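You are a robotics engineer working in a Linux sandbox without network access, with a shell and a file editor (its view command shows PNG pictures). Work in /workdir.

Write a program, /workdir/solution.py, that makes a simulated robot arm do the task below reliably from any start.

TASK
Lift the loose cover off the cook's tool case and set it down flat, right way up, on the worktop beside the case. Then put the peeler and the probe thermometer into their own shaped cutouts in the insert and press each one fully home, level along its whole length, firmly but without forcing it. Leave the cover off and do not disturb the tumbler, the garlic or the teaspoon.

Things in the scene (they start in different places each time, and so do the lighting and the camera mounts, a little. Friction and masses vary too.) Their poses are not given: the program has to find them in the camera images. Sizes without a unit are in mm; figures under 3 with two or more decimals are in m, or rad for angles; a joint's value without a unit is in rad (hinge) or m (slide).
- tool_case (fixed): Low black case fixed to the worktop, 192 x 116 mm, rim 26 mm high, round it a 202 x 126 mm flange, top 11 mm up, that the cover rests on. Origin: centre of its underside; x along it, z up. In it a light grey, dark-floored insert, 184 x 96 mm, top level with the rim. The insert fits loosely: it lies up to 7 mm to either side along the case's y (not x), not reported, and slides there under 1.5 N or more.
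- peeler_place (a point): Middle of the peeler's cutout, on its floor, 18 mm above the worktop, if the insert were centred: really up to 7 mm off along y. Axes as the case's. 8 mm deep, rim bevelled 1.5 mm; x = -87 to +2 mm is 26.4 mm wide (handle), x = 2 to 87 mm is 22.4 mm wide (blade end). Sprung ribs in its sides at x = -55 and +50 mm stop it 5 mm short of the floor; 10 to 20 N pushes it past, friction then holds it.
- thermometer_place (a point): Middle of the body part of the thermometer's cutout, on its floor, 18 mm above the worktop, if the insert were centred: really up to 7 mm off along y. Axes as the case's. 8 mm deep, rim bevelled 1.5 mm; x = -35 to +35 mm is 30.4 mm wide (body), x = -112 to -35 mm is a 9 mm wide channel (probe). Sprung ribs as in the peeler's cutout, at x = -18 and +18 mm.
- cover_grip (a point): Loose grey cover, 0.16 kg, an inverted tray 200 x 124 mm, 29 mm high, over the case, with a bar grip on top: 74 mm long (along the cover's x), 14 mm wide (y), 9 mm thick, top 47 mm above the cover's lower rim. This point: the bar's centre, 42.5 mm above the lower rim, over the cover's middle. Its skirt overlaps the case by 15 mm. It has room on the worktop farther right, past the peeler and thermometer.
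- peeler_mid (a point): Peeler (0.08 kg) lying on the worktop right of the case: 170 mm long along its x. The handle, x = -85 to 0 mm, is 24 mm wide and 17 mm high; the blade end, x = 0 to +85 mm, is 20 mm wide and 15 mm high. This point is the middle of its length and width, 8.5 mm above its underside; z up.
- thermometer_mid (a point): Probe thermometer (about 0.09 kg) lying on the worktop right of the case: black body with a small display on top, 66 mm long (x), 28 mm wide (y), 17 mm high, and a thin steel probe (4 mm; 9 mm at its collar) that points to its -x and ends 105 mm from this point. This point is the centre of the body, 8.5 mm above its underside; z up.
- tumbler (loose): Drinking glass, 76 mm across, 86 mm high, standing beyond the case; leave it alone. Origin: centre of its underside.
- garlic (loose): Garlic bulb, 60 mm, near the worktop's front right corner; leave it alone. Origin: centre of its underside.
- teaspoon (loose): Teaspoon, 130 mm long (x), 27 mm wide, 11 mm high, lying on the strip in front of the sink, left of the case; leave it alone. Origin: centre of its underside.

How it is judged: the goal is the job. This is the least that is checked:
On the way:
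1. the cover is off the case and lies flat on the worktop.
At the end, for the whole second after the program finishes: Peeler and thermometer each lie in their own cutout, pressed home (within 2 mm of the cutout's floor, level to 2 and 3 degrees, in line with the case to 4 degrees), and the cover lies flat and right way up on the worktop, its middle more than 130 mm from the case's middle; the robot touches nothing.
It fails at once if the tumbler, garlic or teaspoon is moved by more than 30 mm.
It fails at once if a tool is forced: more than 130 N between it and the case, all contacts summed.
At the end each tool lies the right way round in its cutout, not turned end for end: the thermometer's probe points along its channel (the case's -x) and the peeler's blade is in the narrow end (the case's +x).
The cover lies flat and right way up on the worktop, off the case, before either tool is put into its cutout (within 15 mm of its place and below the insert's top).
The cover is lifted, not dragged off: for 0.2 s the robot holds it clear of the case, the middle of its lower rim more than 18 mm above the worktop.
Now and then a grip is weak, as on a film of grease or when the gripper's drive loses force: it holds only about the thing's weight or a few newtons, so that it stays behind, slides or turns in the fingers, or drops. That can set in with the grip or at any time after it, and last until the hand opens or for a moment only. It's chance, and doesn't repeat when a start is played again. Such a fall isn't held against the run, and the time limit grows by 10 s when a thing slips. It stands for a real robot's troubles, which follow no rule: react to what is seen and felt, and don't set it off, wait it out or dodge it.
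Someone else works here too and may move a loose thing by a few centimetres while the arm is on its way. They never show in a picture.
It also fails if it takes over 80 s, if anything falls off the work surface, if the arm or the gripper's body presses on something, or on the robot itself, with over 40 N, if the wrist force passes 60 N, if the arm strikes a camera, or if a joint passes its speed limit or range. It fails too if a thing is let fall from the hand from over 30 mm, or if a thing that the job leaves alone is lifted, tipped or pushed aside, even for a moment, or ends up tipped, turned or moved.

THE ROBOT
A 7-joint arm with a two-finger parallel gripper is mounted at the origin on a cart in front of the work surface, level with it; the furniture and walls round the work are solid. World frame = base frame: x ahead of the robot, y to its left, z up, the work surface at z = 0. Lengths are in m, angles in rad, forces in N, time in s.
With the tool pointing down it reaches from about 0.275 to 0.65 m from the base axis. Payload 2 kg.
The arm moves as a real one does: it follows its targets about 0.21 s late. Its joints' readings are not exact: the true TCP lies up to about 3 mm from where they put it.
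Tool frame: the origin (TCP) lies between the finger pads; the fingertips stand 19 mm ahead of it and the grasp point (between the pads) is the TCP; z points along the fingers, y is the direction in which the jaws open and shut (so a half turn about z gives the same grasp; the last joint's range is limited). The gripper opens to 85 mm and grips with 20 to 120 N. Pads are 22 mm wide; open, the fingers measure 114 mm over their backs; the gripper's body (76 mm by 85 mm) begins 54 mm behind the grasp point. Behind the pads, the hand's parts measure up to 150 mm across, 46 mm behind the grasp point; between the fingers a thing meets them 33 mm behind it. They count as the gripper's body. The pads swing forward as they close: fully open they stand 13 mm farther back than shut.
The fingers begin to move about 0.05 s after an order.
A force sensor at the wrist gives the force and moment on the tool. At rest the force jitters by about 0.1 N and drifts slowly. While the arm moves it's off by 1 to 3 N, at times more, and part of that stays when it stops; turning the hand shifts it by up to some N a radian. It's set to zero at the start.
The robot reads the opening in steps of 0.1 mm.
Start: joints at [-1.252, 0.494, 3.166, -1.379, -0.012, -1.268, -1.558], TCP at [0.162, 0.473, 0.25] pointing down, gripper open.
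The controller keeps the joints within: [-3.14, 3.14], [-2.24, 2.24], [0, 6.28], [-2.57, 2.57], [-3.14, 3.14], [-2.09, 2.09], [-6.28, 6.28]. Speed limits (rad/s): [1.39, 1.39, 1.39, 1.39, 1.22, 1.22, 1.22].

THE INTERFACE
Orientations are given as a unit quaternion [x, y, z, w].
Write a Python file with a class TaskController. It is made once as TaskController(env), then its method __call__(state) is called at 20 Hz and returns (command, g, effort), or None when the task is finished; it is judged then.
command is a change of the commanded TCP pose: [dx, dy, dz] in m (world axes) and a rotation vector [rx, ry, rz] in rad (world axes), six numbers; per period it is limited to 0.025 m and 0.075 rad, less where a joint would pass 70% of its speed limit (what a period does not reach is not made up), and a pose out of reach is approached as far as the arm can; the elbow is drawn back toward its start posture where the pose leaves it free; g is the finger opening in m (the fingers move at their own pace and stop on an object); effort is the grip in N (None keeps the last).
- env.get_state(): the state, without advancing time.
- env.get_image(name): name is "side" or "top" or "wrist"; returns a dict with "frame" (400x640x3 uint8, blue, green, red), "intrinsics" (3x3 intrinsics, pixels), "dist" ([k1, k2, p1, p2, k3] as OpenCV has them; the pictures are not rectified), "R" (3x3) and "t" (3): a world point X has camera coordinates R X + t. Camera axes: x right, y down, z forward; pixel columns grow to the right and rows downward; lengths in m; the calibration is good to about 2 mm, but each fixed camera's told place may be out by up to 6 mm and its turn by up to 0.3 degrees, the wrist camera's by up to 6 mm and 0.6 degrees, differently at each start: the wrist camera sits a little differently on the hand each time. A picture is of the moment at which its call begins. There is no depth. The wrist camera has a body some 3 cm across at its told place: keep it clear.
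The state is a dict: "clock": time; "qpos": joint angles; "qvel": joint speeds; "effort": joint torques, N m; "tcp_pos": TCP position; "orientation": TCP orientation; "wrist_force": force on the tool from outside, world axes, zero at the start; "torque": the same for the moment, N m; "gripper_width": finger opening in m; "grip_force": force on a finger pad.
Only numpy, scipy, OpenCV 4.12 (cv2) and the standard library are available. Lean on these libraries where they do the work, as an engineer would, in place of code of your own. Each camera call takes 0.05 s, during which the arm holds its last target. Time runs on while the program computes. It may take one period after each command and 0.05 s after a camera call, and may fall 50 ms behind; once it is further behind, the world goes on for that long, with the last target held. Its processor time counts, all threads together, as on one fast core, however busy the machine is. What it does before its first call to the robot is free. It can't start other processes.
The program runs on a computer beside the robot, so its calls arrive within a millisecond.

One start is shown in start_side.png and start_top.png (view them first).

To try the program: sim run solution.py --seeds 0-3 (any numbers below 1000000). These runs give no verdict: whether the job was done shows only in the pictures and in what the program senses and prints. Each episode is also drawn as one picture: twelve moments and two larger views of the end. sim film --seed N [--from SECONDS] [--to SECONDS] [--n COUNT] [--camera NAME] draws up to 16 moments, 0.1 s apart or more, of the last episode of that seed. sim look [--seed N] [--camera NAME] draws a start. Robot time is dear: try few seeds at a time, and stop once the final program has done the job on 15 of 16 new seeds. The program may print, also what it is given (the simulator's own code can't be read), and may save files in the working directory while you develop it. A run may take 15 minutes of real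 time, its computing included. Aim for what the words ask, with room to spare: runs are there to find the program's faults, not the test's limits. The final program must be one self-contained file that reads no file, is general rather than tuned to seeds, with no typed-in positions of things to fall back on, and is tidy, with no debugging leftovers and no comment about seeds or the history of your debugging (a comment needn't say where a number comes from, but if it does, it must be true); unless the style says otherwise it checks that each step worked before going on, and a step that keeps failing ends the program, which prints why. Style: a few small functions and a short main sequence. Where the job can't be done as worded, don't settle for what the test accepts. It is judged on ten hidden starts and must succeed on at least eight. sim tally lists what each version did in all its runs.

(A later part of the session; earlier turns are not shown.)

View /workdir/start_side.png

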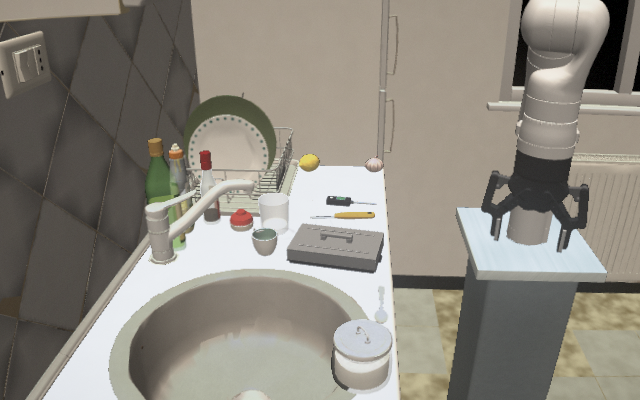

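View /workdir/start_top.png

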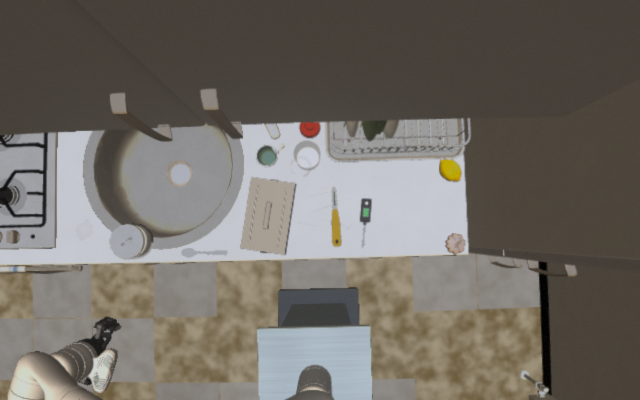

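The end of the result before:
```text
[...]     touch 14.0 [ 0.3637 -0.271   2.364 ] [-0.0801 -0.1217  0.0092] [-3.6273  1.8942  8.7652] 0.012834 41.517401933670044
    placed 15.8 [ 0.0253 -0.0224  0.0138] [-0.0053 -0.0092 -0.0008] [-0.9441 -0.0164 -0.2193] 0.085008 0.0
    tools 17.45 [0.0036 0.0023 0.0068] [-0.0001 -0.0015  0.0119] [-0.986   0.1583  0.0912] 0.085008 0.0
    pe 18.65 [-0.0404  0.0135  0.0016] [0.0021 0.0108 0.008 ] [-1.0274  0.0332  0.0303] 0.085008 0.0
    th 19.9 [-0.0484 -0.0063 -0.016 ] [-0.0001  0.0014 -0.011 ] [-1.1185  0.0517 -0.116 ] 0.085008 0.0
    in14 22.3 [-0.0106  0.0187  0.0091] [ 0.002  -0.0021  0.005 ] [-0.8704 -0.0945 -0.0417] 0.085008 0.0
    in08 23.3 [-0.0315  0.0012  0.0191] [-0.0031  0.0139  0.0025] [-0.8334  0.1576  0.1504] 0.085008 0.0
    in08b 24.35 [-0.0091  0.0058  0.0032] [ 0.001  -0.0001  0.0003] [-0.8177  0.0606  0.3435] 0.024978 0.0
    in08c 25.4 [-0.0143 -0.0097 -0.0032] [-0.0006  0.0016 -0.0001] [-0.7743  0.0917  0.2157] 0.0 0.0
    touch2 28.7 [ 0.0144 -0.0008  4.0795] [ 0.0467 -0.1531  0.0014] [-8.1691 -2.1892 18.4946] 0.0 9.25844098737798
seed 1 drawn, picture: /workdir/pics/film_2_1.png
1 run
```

```bash
cd /workdir; cat > dev/mont.py <<'E'
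import pickle,sys,cv2,numpy as np
log,ims=pickle.load(open(sys.argv[1],'rb'))
sel=[i for i in ims if i[1]=='wrist'][1:]
fr=[]
for tag,n,im,st in sel:
    f=im['frame'].copy(); cv2.putText(f,tag,(5,20),0,.7,(0,0,255),2); fr.append(f)
while len(fr)%9: fr.append(fr[0]*0)
for k in range(len(fr)//9):
    cv2.imwrite(f'm{k}.png',np.vstack([np.hstack(fr[9*k+3*i:9*k+3*i+3]) for i in range(3)]))
E
python3 dev/mont.py dev/p1.pkl
```

View /workdir/m0.png

View /workdir/m1.png

View /workdir/pics/film_2_1.png

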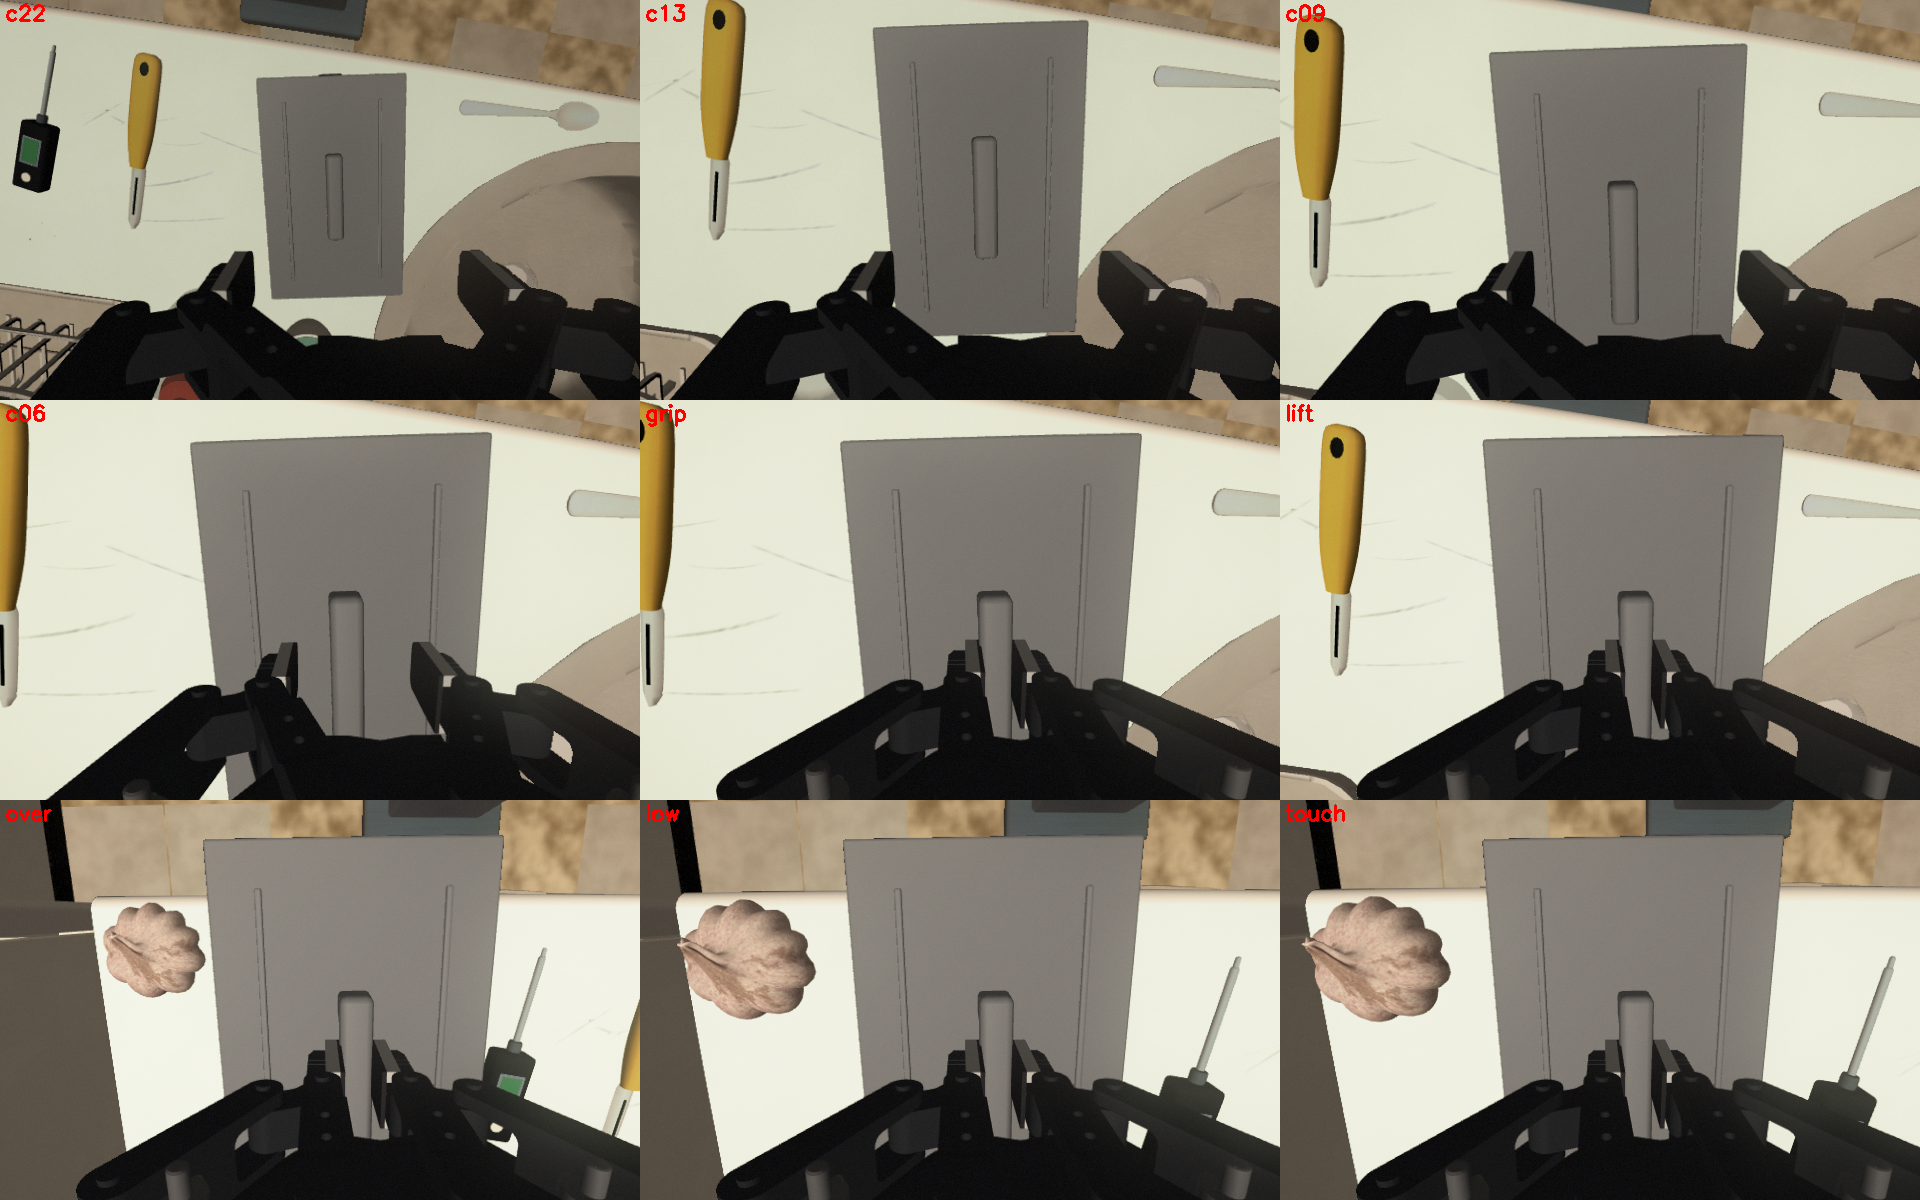

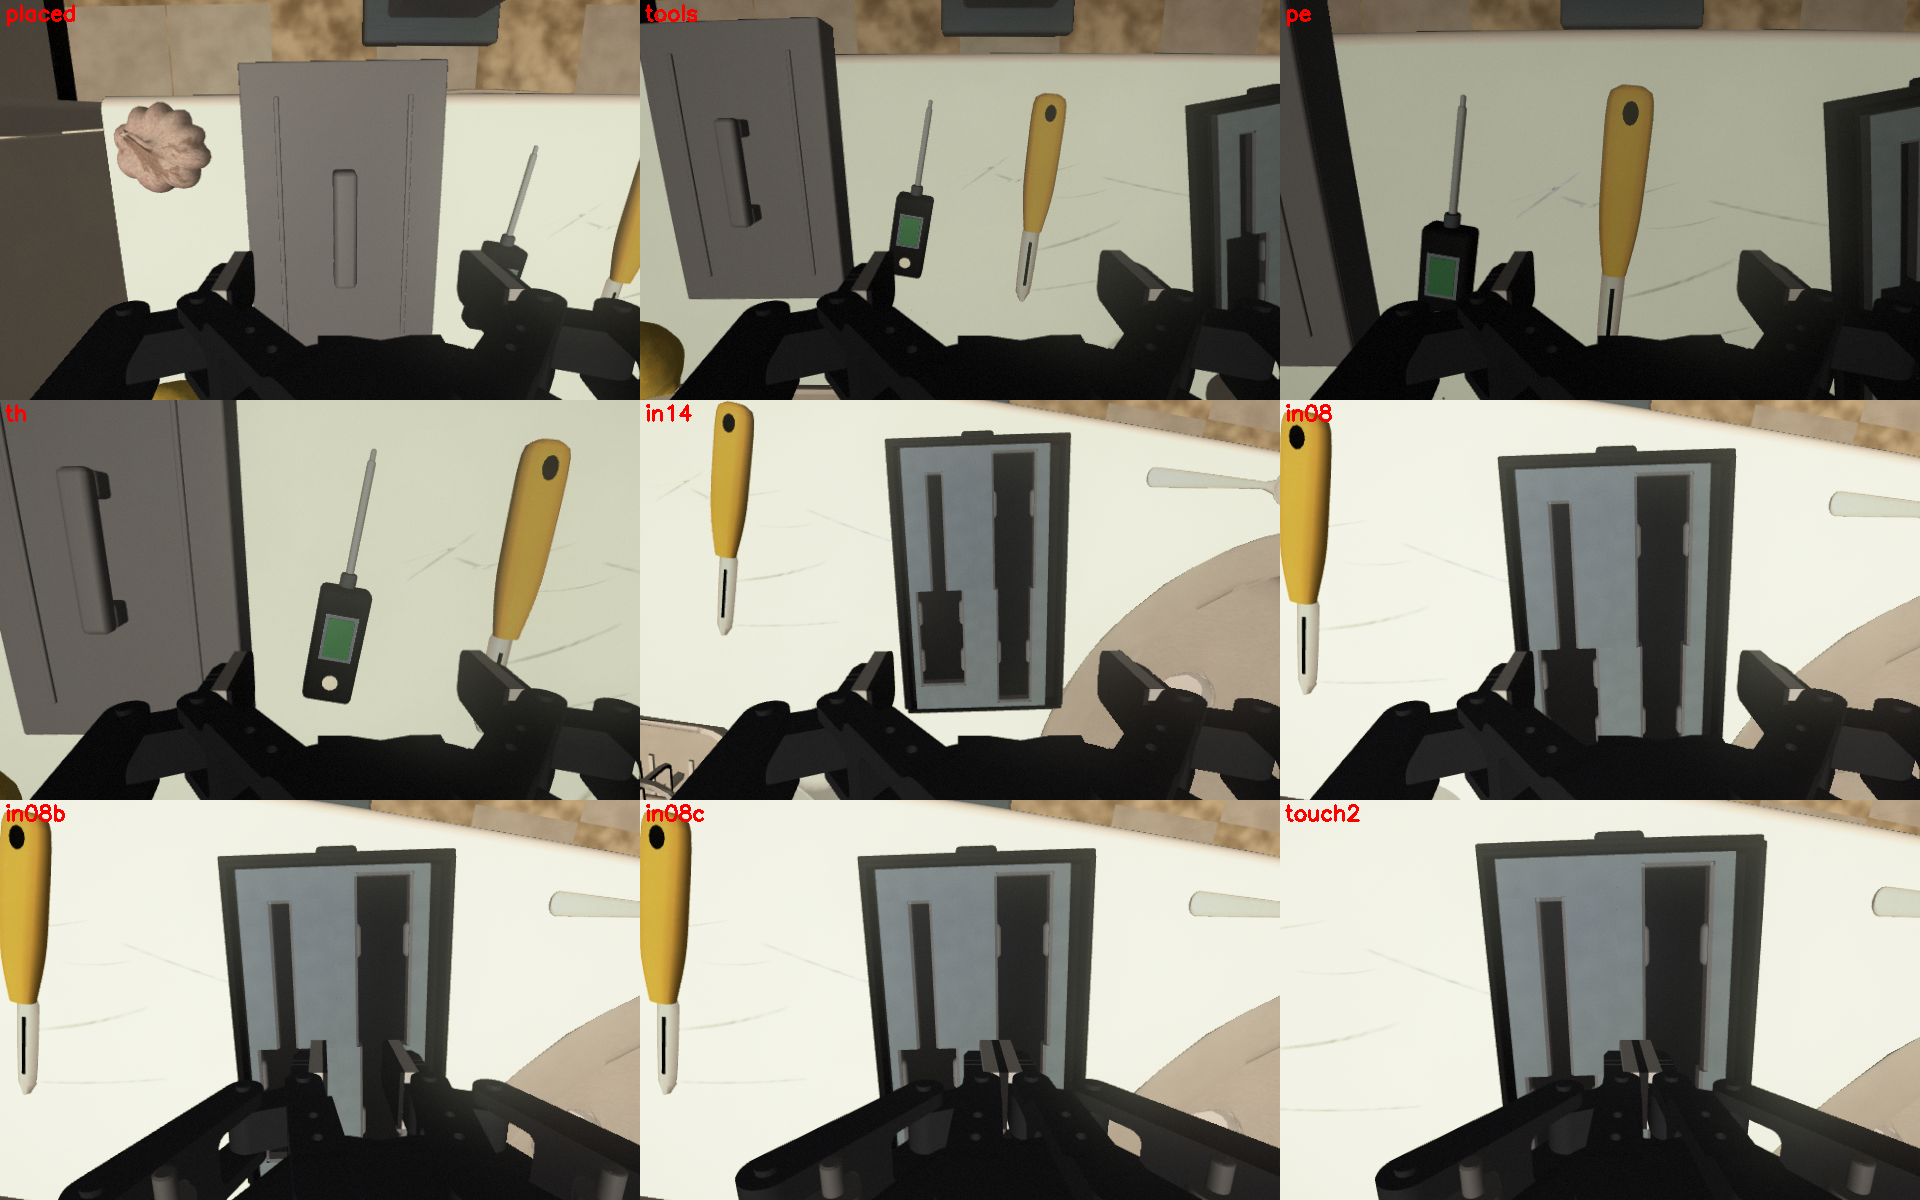

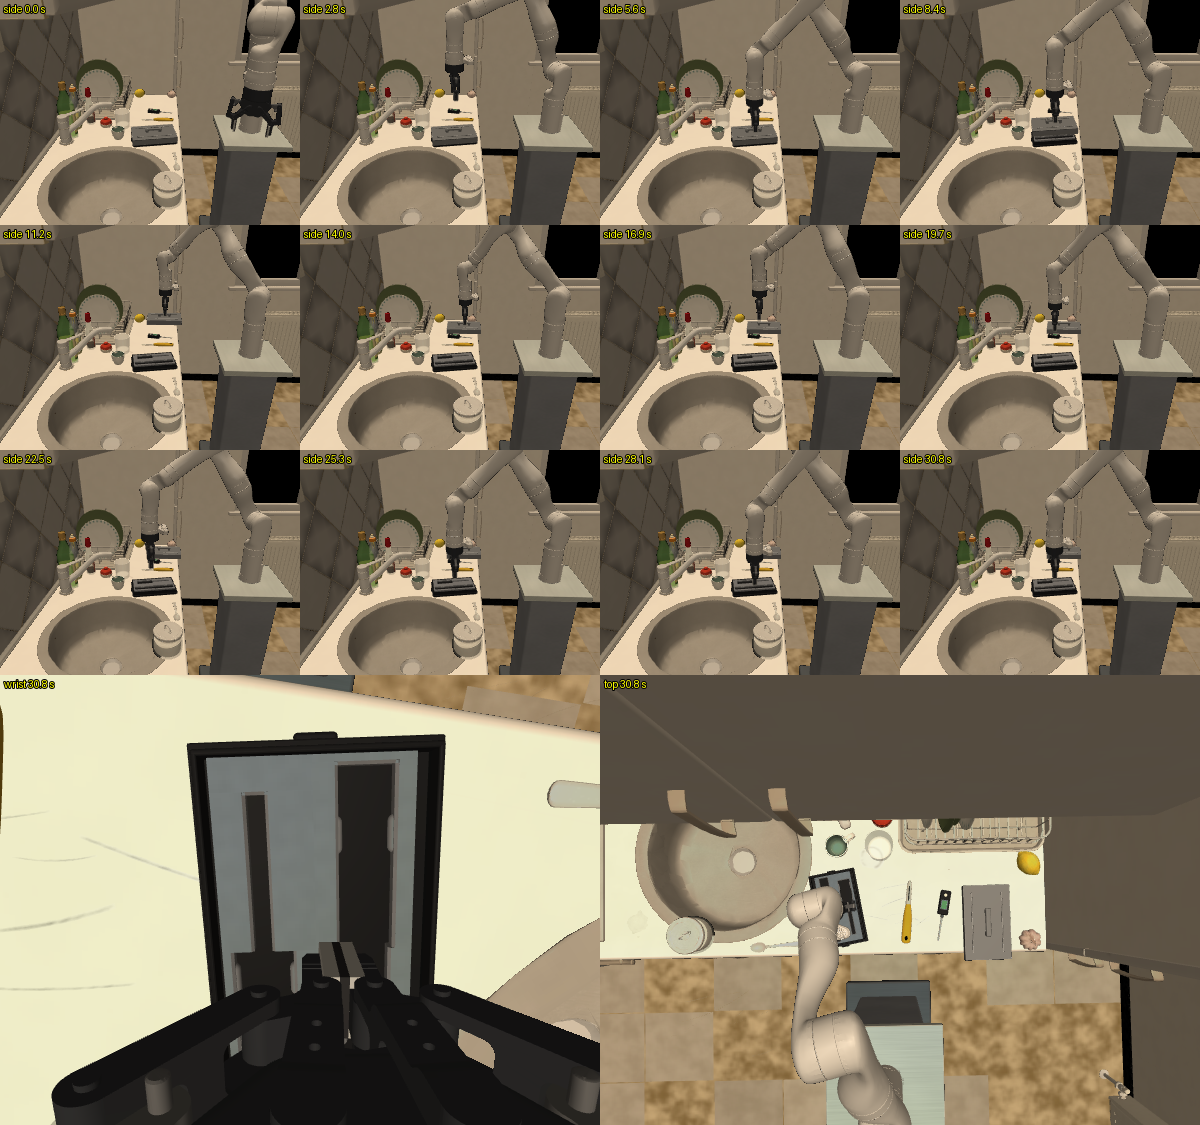

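```bash
cd /workdir; cat > dev/util.py <<'E'
import pickle,cv2,numpy as np
from scipy.spatial.transform import Rotation as Ro
np.set_printoptions(precision=4,suppress=True,linewidth=150)
def proj(im,P):
    return cv2.projectPoints(np.asarray(P,float).reshape(-1,3),cv2.Rodrigues(np.array(im['R']))[0],np.array(im['t']),np.array(im['intrinsics']),np.array(im['dist']))[0].reshape(np.shape(P)[:-1]+(2,))
def ortho(im,c,yaw,z,hx,hy,res,grid=0.01):
    xs=np.arange(-hx,hx,res);ys=np.arange(hy,-hy,-res)
    X,Y=np.meshgrid(xs,ys);co,si=np.cos(yaw),np.sin(yaw)
    P=np.stack([c[0]+co*X-si*Y,c[1]+si*X+co*Y,X*0+z],-1)
    uv=proj(im,P).astype(np.float32)
    o=cv2.remap(im['frame'],uv,None,cv2.INTER_CUBIC)
    if grid:
      for x in np.arange(-40,41)*grid:
        for y in np.arange(-40,41)*grid:
            cv2.circle(o,(int(round((x+hx)/res)),int(round((hy-y)/res))),2 if abs(x*y)<1e-9 else 1,(0,0,255),-1)
    return o
E
cat > dev/a1.py <<'E'
from util import *
log,ims=pickle.load(open('p1.pkl','rb'))
D={(t,n):(im,st) for t,n,im,st in ims}
a=ortho(D['in14','wrist'][0],(0.4632,0.1219),0.195,0.026,.12,.075,.0002)
b=ortho(D['tools','wrist'][0],(0.4509,-0.0629),-0.06,0.010,.12,.03,.0002)
c=ortho(D['th','wrist'][0],(0.4728,-0.1614),-0.15,0.017,.12,.03,.0002)
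cv2.imwrite('../m0.png',np.vstack([a,b,c]))
f=[cv2.resize(D[k,'wrist'][0]['frame'][220:340,190:550],None,fx=4,fy=4,interpolation=cv2.INTER_NEAREST) for k in ('tools','in08b','c06')]
cv2.imwrite('../m1.png',(255*(np.vstack(f)/255)**.6).astype(np.uint8))
cv2.imwrite('../m2.png',ortho(D['start','top'][0],(0.48,-0.05),-np.pi/2,0.0,.45,.2,.0006,0.05))
for l in log:
    if 12.9<l['clock']<14.1 or 26.8<l['clock']<28.2 or 6<l['clock']<7: print(round(l['clock'],2),l['cmd'][2].round(4),l['tcp_pos'],l['wrist_force'],l['gripper_width'],l['grip_force'])
E
cd dev; python3 a1.py
```

View /workdir/m0.png

View /workdir/m1.png

View /workdir/m2.png

```text
6.05 0.064 [0.4632 0.1219 0.064 ] [-0.912  -0.0179  0.1279] 0.049956 0.0
6.15 0.064 [0.4632 0.1219 0.064 ] [-0.9549 -0.0191  0.0775] 0.049956 0.0
6.2 0.064 [0.4632 0.1219 0.064 ] [-0.9281  0.0478  0.0185] 0.04416 0.0
6.25 0.064 [0.4632 0.1219 0.064 ] [-0.9518  0.0204  0.037 ] 0.036708 0.0
6.3 0.064 [0.4632 0.1219 0.064 ] [-0.9185 -0.0588 -0.0222] 0.029255999999999997 0.0
6.35 0.064 [0.4632 0.1219 0.064 ] [-0.9603 -0.0753 -0.0354] 0.021665999999999998 0.038642395976323934
6.4 0.064 [0.4634 0.1206 0.0641] [ -0.111  -12.1486   2.8099] 0.014352 5.535794373154977
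6.45 0.064 [0.4639 0.1195 0.0643] [-0.9762 -3.7351  1.054 ] 0.012834 41.047929525375366
6.5 0.064 [0.4639 0.1195 0.0643] [-0.5414 -3.7485  1.412 ] 0.012834 41.098135113716125
6.55 0.064 [0.4639 0.1195 0.0643] [-0.4841 -3.6954  1.4132] 0.012834 41.096988916397095
6.6 0.064 [0.4639 0.1195 0.0643] [-0.4642 -3.6543  1.3746] 0.012834 41.097509264945984
6.65 0.064 [0.4639 0.1195 0.0643] [-0.544  -3.663   1.3791] 0.012834 41.097137331962585
6.7 0.064 [0.4639 0.1195 0.0643] [-0.5232 -3.7122  1.3773] 0.012834 41.099329590797424
6.75 0.064 [0.4639 0.1195 0.0643] [-0.4855 -3.6336  1.3998] 0.012834 41.098473072052
6.8 0.064 [0.4639 0.1195 0.0643] [-0.5291 -3.6626  1.3185] 0.012834 41.09768271446228
6.85 0.064 [0.4639 0.1195 0.0643] [-0.5036 -3.6769  1.4336] 0.012834 41.09858214855194
6.9 0.064 [0.4639 0.1195 0.0643] [-0.5485 -3.6798  1.3831] 0.012834 41.09870910644531
6.95 0.064 [0.4639 0.1195 0.0643] [-0.4979 -3.6368  1.3839] 0.012834 41.098793148994446
12.95 0.0552 [ 0.4196 -0.2797  0.0561] [-0.9037  0.1914 -1.2964] 0.012834 40.29615819454193
13.0 0.0548 [ 0.4196 -0.2797  0.0557] [-0.9377 -0.1936 -1.3912] 0.012834 40.29643356800079
13.05 0.0544 [ 0.4196 -0.2797  0.0553] [-1.0794  0.065  -1.3782] 0.012834 40.295732617378235
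13.1 0.054 [ 0.4196 -0.2797  0.0549] [-1.0155  0.1726 -1.4999] 0.012834 40.29652655124664
13.15 0.0536 [ 0.4196 -0.2797  0.0545] [-1.0375  0.1505 -1.4128] 0.012834 40.29631018638611
13.2 0.0532 [ 0.4196 -0.2797  0.0541] [-1.0659 -0.0311 -1.3862] 0.012834 40.295963287353516
13.25 0.0528 [ 0.4196 -0.2797  0.0537] [-0.8609  0.2511 -1.2835] 0.012834 40.29997766017914
13.3 0.0524 [ 0.4196 -0.2797  0.0534] [-1.0947  0.6498 -0.1031] 0.012834 40.43892681598663
13.35 0.052 [ 0.4197 -0.2798  0.0533] [-2.0574  0.9714  2.5253] 0.012834 40.755541920661926
13.4 0.0516 [ 0.4198 -0.2798  0.0533] [-2.362   0.9527  3.9017] 0.012834 40.92481076717377
13.45 0.0512 [ 0.4198 -0.2799  0.0532] [-2.7362  1.0473  5.2536] 0.012834 41.08132481575012
13.5 0.0508 [ 0.4199 -0.28    0.0532] [-3.148   1.4833  6.572 ] 0.012834 41.238704323768616
13.55 0.0508 [ 0.42   -0.28    0.0532] [-3.3905  1.7192  7.8992] 0.012834 41.39449417591095
13.6 0.0508 [ 0.4201 -0.2801  0.0532] [-3.6123  1.71    8.5794] 0.012834 41.486554741859436
13.65 0.0508 [ 0.4202 -0.2802  0.0532] [-3.5596  1.8436  8.7804] 0.012834 41.51708900928497
13.7 0.0508 [ 0.4202 -0.2802  0.0532] [-3.7276  1.8228  8.7472] 0.012834 41.525362730026245
13.75 0.0508 [ 0.4203 -0.2802  0.0532] [-3.6461  1.8365  8.91  ] 0.012834 41.52664303779602
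13.8 0.0508 [ 0.4203 -0.2802  0.0532] [-3.6568  1.8537  8.8252] 0.012834 41.52307391166687
13.85 0.0508 [ 0.4203 -0.2802  0.0532] [-3.6616  1.909   8.6934] 0.012834 41.52105689048767
13.9 0.0508 [ 0.4203 -0.2802  0.0532] [-3.6587  1.9255  8.768 ] 0.012834 41.519073843955994
13.95 0.0508 [ 0.4204 -0.2803  0.0532] [-3.7081  1.8714  8.7672] 0.012834 41.51809215545654
14.0 0.0508 [ 0.4204 -0.2803  0.0532] [-3.6273  1.8942  8.7652] 0.012834 41.517401933670044
26.85 0.048 [0.4632 0.1219 0.0496] [-1.0256 -0.0863  0.2179] 0.0 0.0
26.9 0.0476 [0.4632 0.1219 0.0492] [-0.9206  0.0634  0.4443] 0.0 0.0
26.95 0.0472 [0.4632 0.1219 0.0488] [-0.8292  0.0815  0.2248] 0.0 0.0
27.0 0.0468 [0.4632 0.1219 0.0484] [-0.7811 -0.0604  0.1809] 0.0 0.0
27.05 0.0464 [0.4632 0.1219 0.048 ] [-0.9079  0.1545  0.204 ] 0.0 0.0
27.1 0.046 [0.4632 0.1219 0.0476] [-0.8961 -0.1594  0.0564] 0.0 0.0
27.15 0.0456 [0.4632 0.1219 0.0472] [-0.7666 -0.2946  0.0898] 0.0 0.0
27.2 0.0452 [0.4632 0.1219 0.0468] [-0.7776 -0.1514  0.1325] 0.0 0.0
27.25 0.0448 [0.4632 0.1219 0.0464] [-0.846  -0.0736  0.1138] 0.0 0.0
27.3 0.0444 [0.4632 0.1219 0.046 ] [-0.8237 -0.0919  0.0339] 0.0 0.0
27.35 0.044 [0.4632 0.1219 0.0456] [-1.4531 -0.257   3.5368] 0.0 2.4019619816567683
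27.4 0.0436 [0.4632 0.1219 0.0455] [-2.4346 -0.4573  4.9239] 0.0 2.4619705989721297
27.45 0.0432 [0.4632 0.1219 0.0455] [-3.1792 -0.6613  6.6126] 0.0 3.361050570297266
27.5 0.0428 [0.4632 0.1219 0.0455] [-3.993  -0.9345  8.5009] 0.0 4.230951302656649
27.55 0.0424 [0.4632 0.1219 0.0454] [-4.5593 -1.1694 10.19  ] 0.0 5.07559398192825
27.6 0.042 [0.4632 0.1219 0.0454] [-5.1954 -1.3062 11.815 ] 0.0 5.915119762721588
27.65 0.0416 [0.4632 0.1219 0.0454] [-5.908  -1.5359 13.3911] 0.0 6.752861840004698
27.7 0.0412 [0.4633 0.1219 0.0454] [-6.5489 -1.716  15.183 ] 0.0 7.590921632072423
27.75 0.0412 [0.4632 0.1219 0.0453] [-7.2686 -1.8322 16.9067] 0.0 8.42880458109903
27.8 0.0412 [0.4633 0.1219 0.0453] [-7.7449 -2.0173 17.8633] 0.0 8.964632891875226
27.85 0.0412 [0.4632 0.1219 0.0453] [-8.0016 -1.984  18.4111] 0.0 9.17943946989908
27.9 0.0412 [0.4632 0.1219 0.0453] [-8.0763 -2.1309 18.5042] 0.0 9.256120504851424
27.95 0.0412 [0.4632 0.1219 0.0453] [-8.1917 -2.1175 18.5362] 0.0 9.28024357402137
28.0 0.0412 [0.4632 0.1219 0.0453] [-8.2078 -2.1489 18.6488] 0.0 9.281689652589193
28.05 0.0412 [0.4633 0.1219 0.0453] [-8.1187 -2.075  18.614 ] 0.0 9.278603929533347
28.1 0.0412 [0.4633 0.1219 0.0453] [-8.1506 -2.112  18.6302] 0.0 9.272563109816474
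28.15 0.0412 [0.4633 0.1219 0.0453] [-8.1264 -2.0359 18.6043] 0.0 9.268610135741255
```

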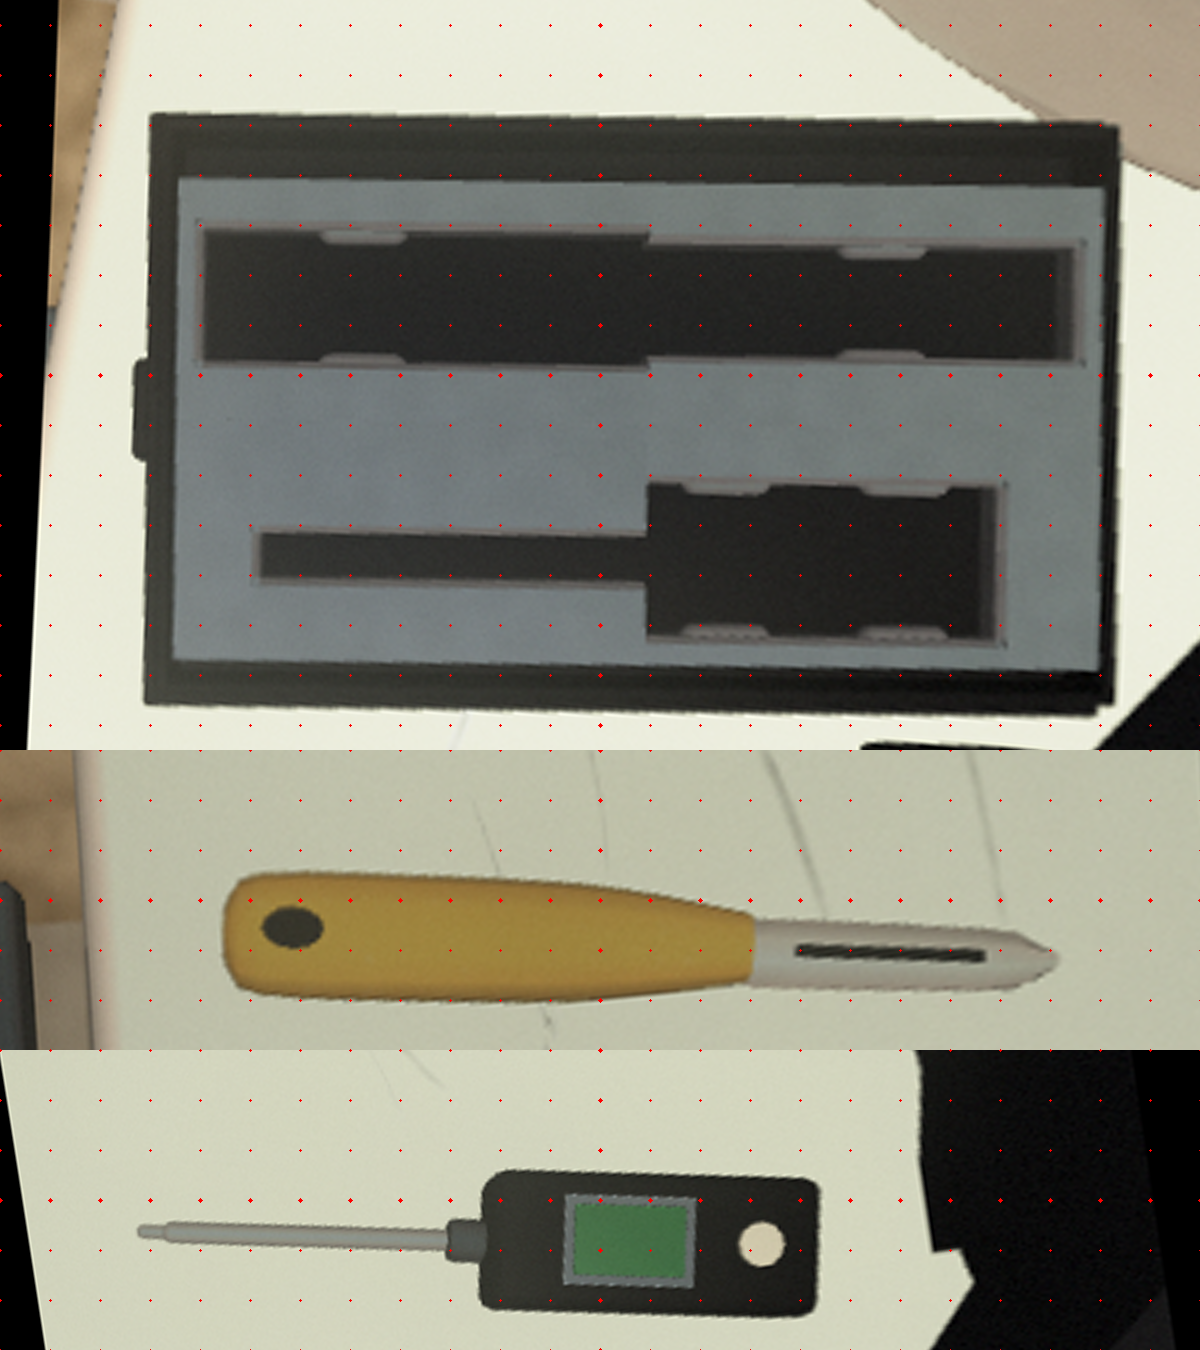

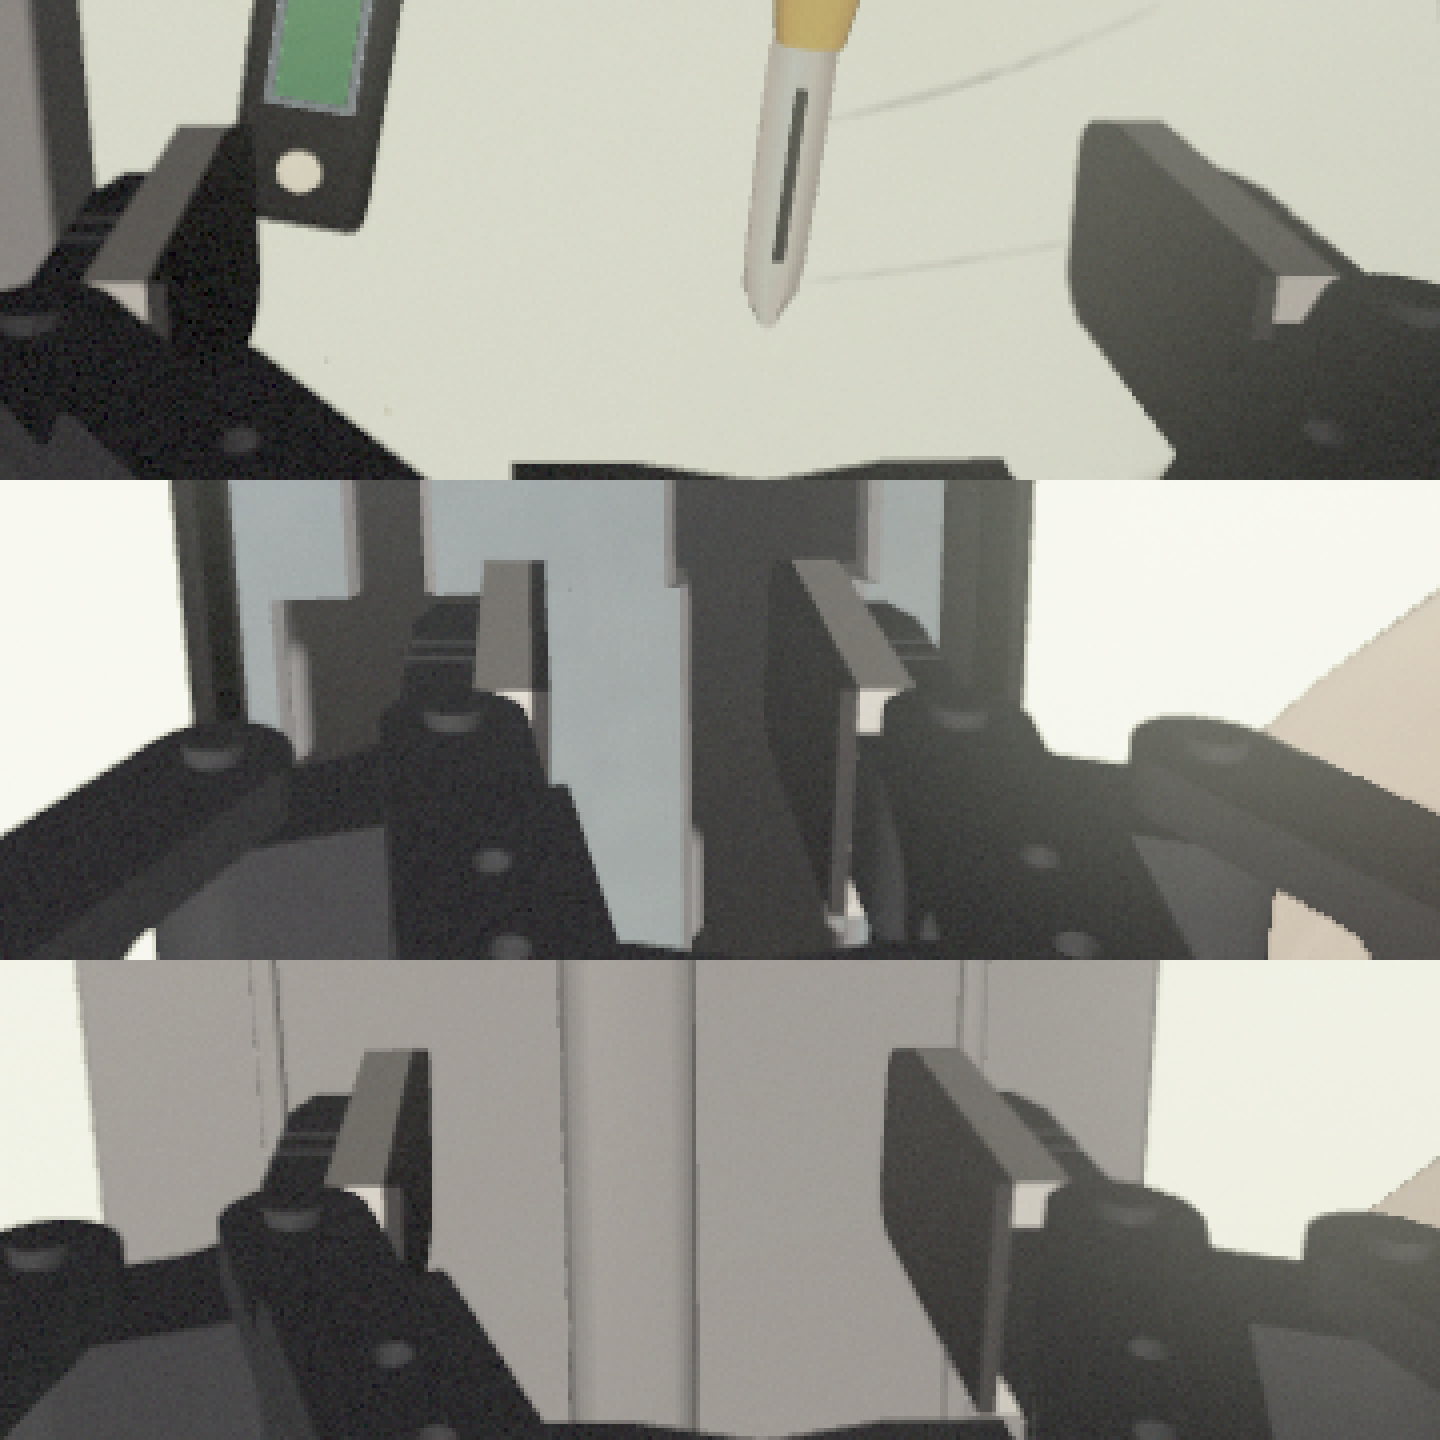

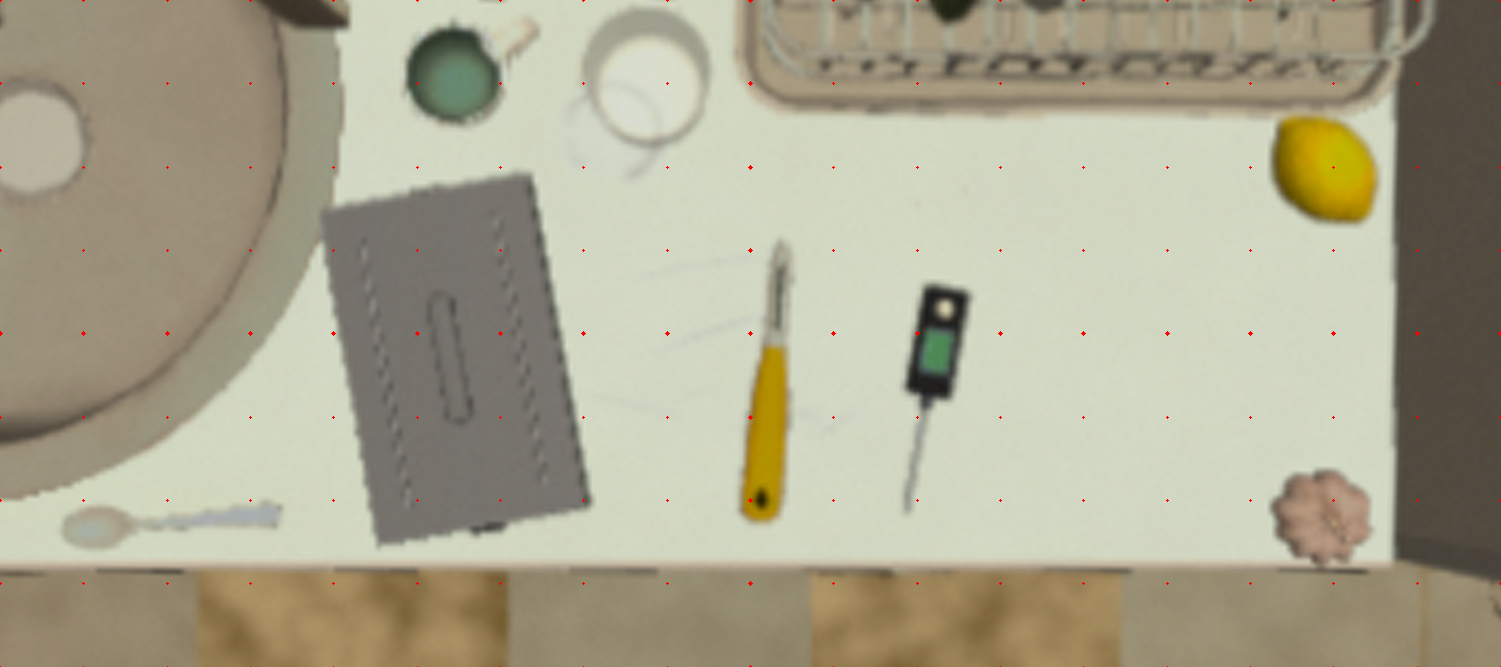

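```bash
cd /workdir; for s in $(seq 10 39); do sim look --seed $s --camera top; done >/dev/null; mkdir -p dev/looks; for i in $(seq 9 38); do cp pics/look_$i.png dev/looks/s$((i+1)).png; done; for i in 1 2 3 4 5 6; do cp pics/look_$i.png dev/looks/s$i.png; done; python3 -c "
import cv2,numpy as np
ims=[cv2.imread(f'dev/looks/s{i}.png') for i in range(10,40)]
c=[cv2.resize(i[120:275,215:490],None,fx=1.45,fy=1.45,interpolation=cv2.INTER_CUBIC) for i in ims]
cv2.imwrite('m.png',np.vstack([np.hstack(c[i:i+5]) for i in range(0,30,5)]))
"
```

View /workdir/m.png

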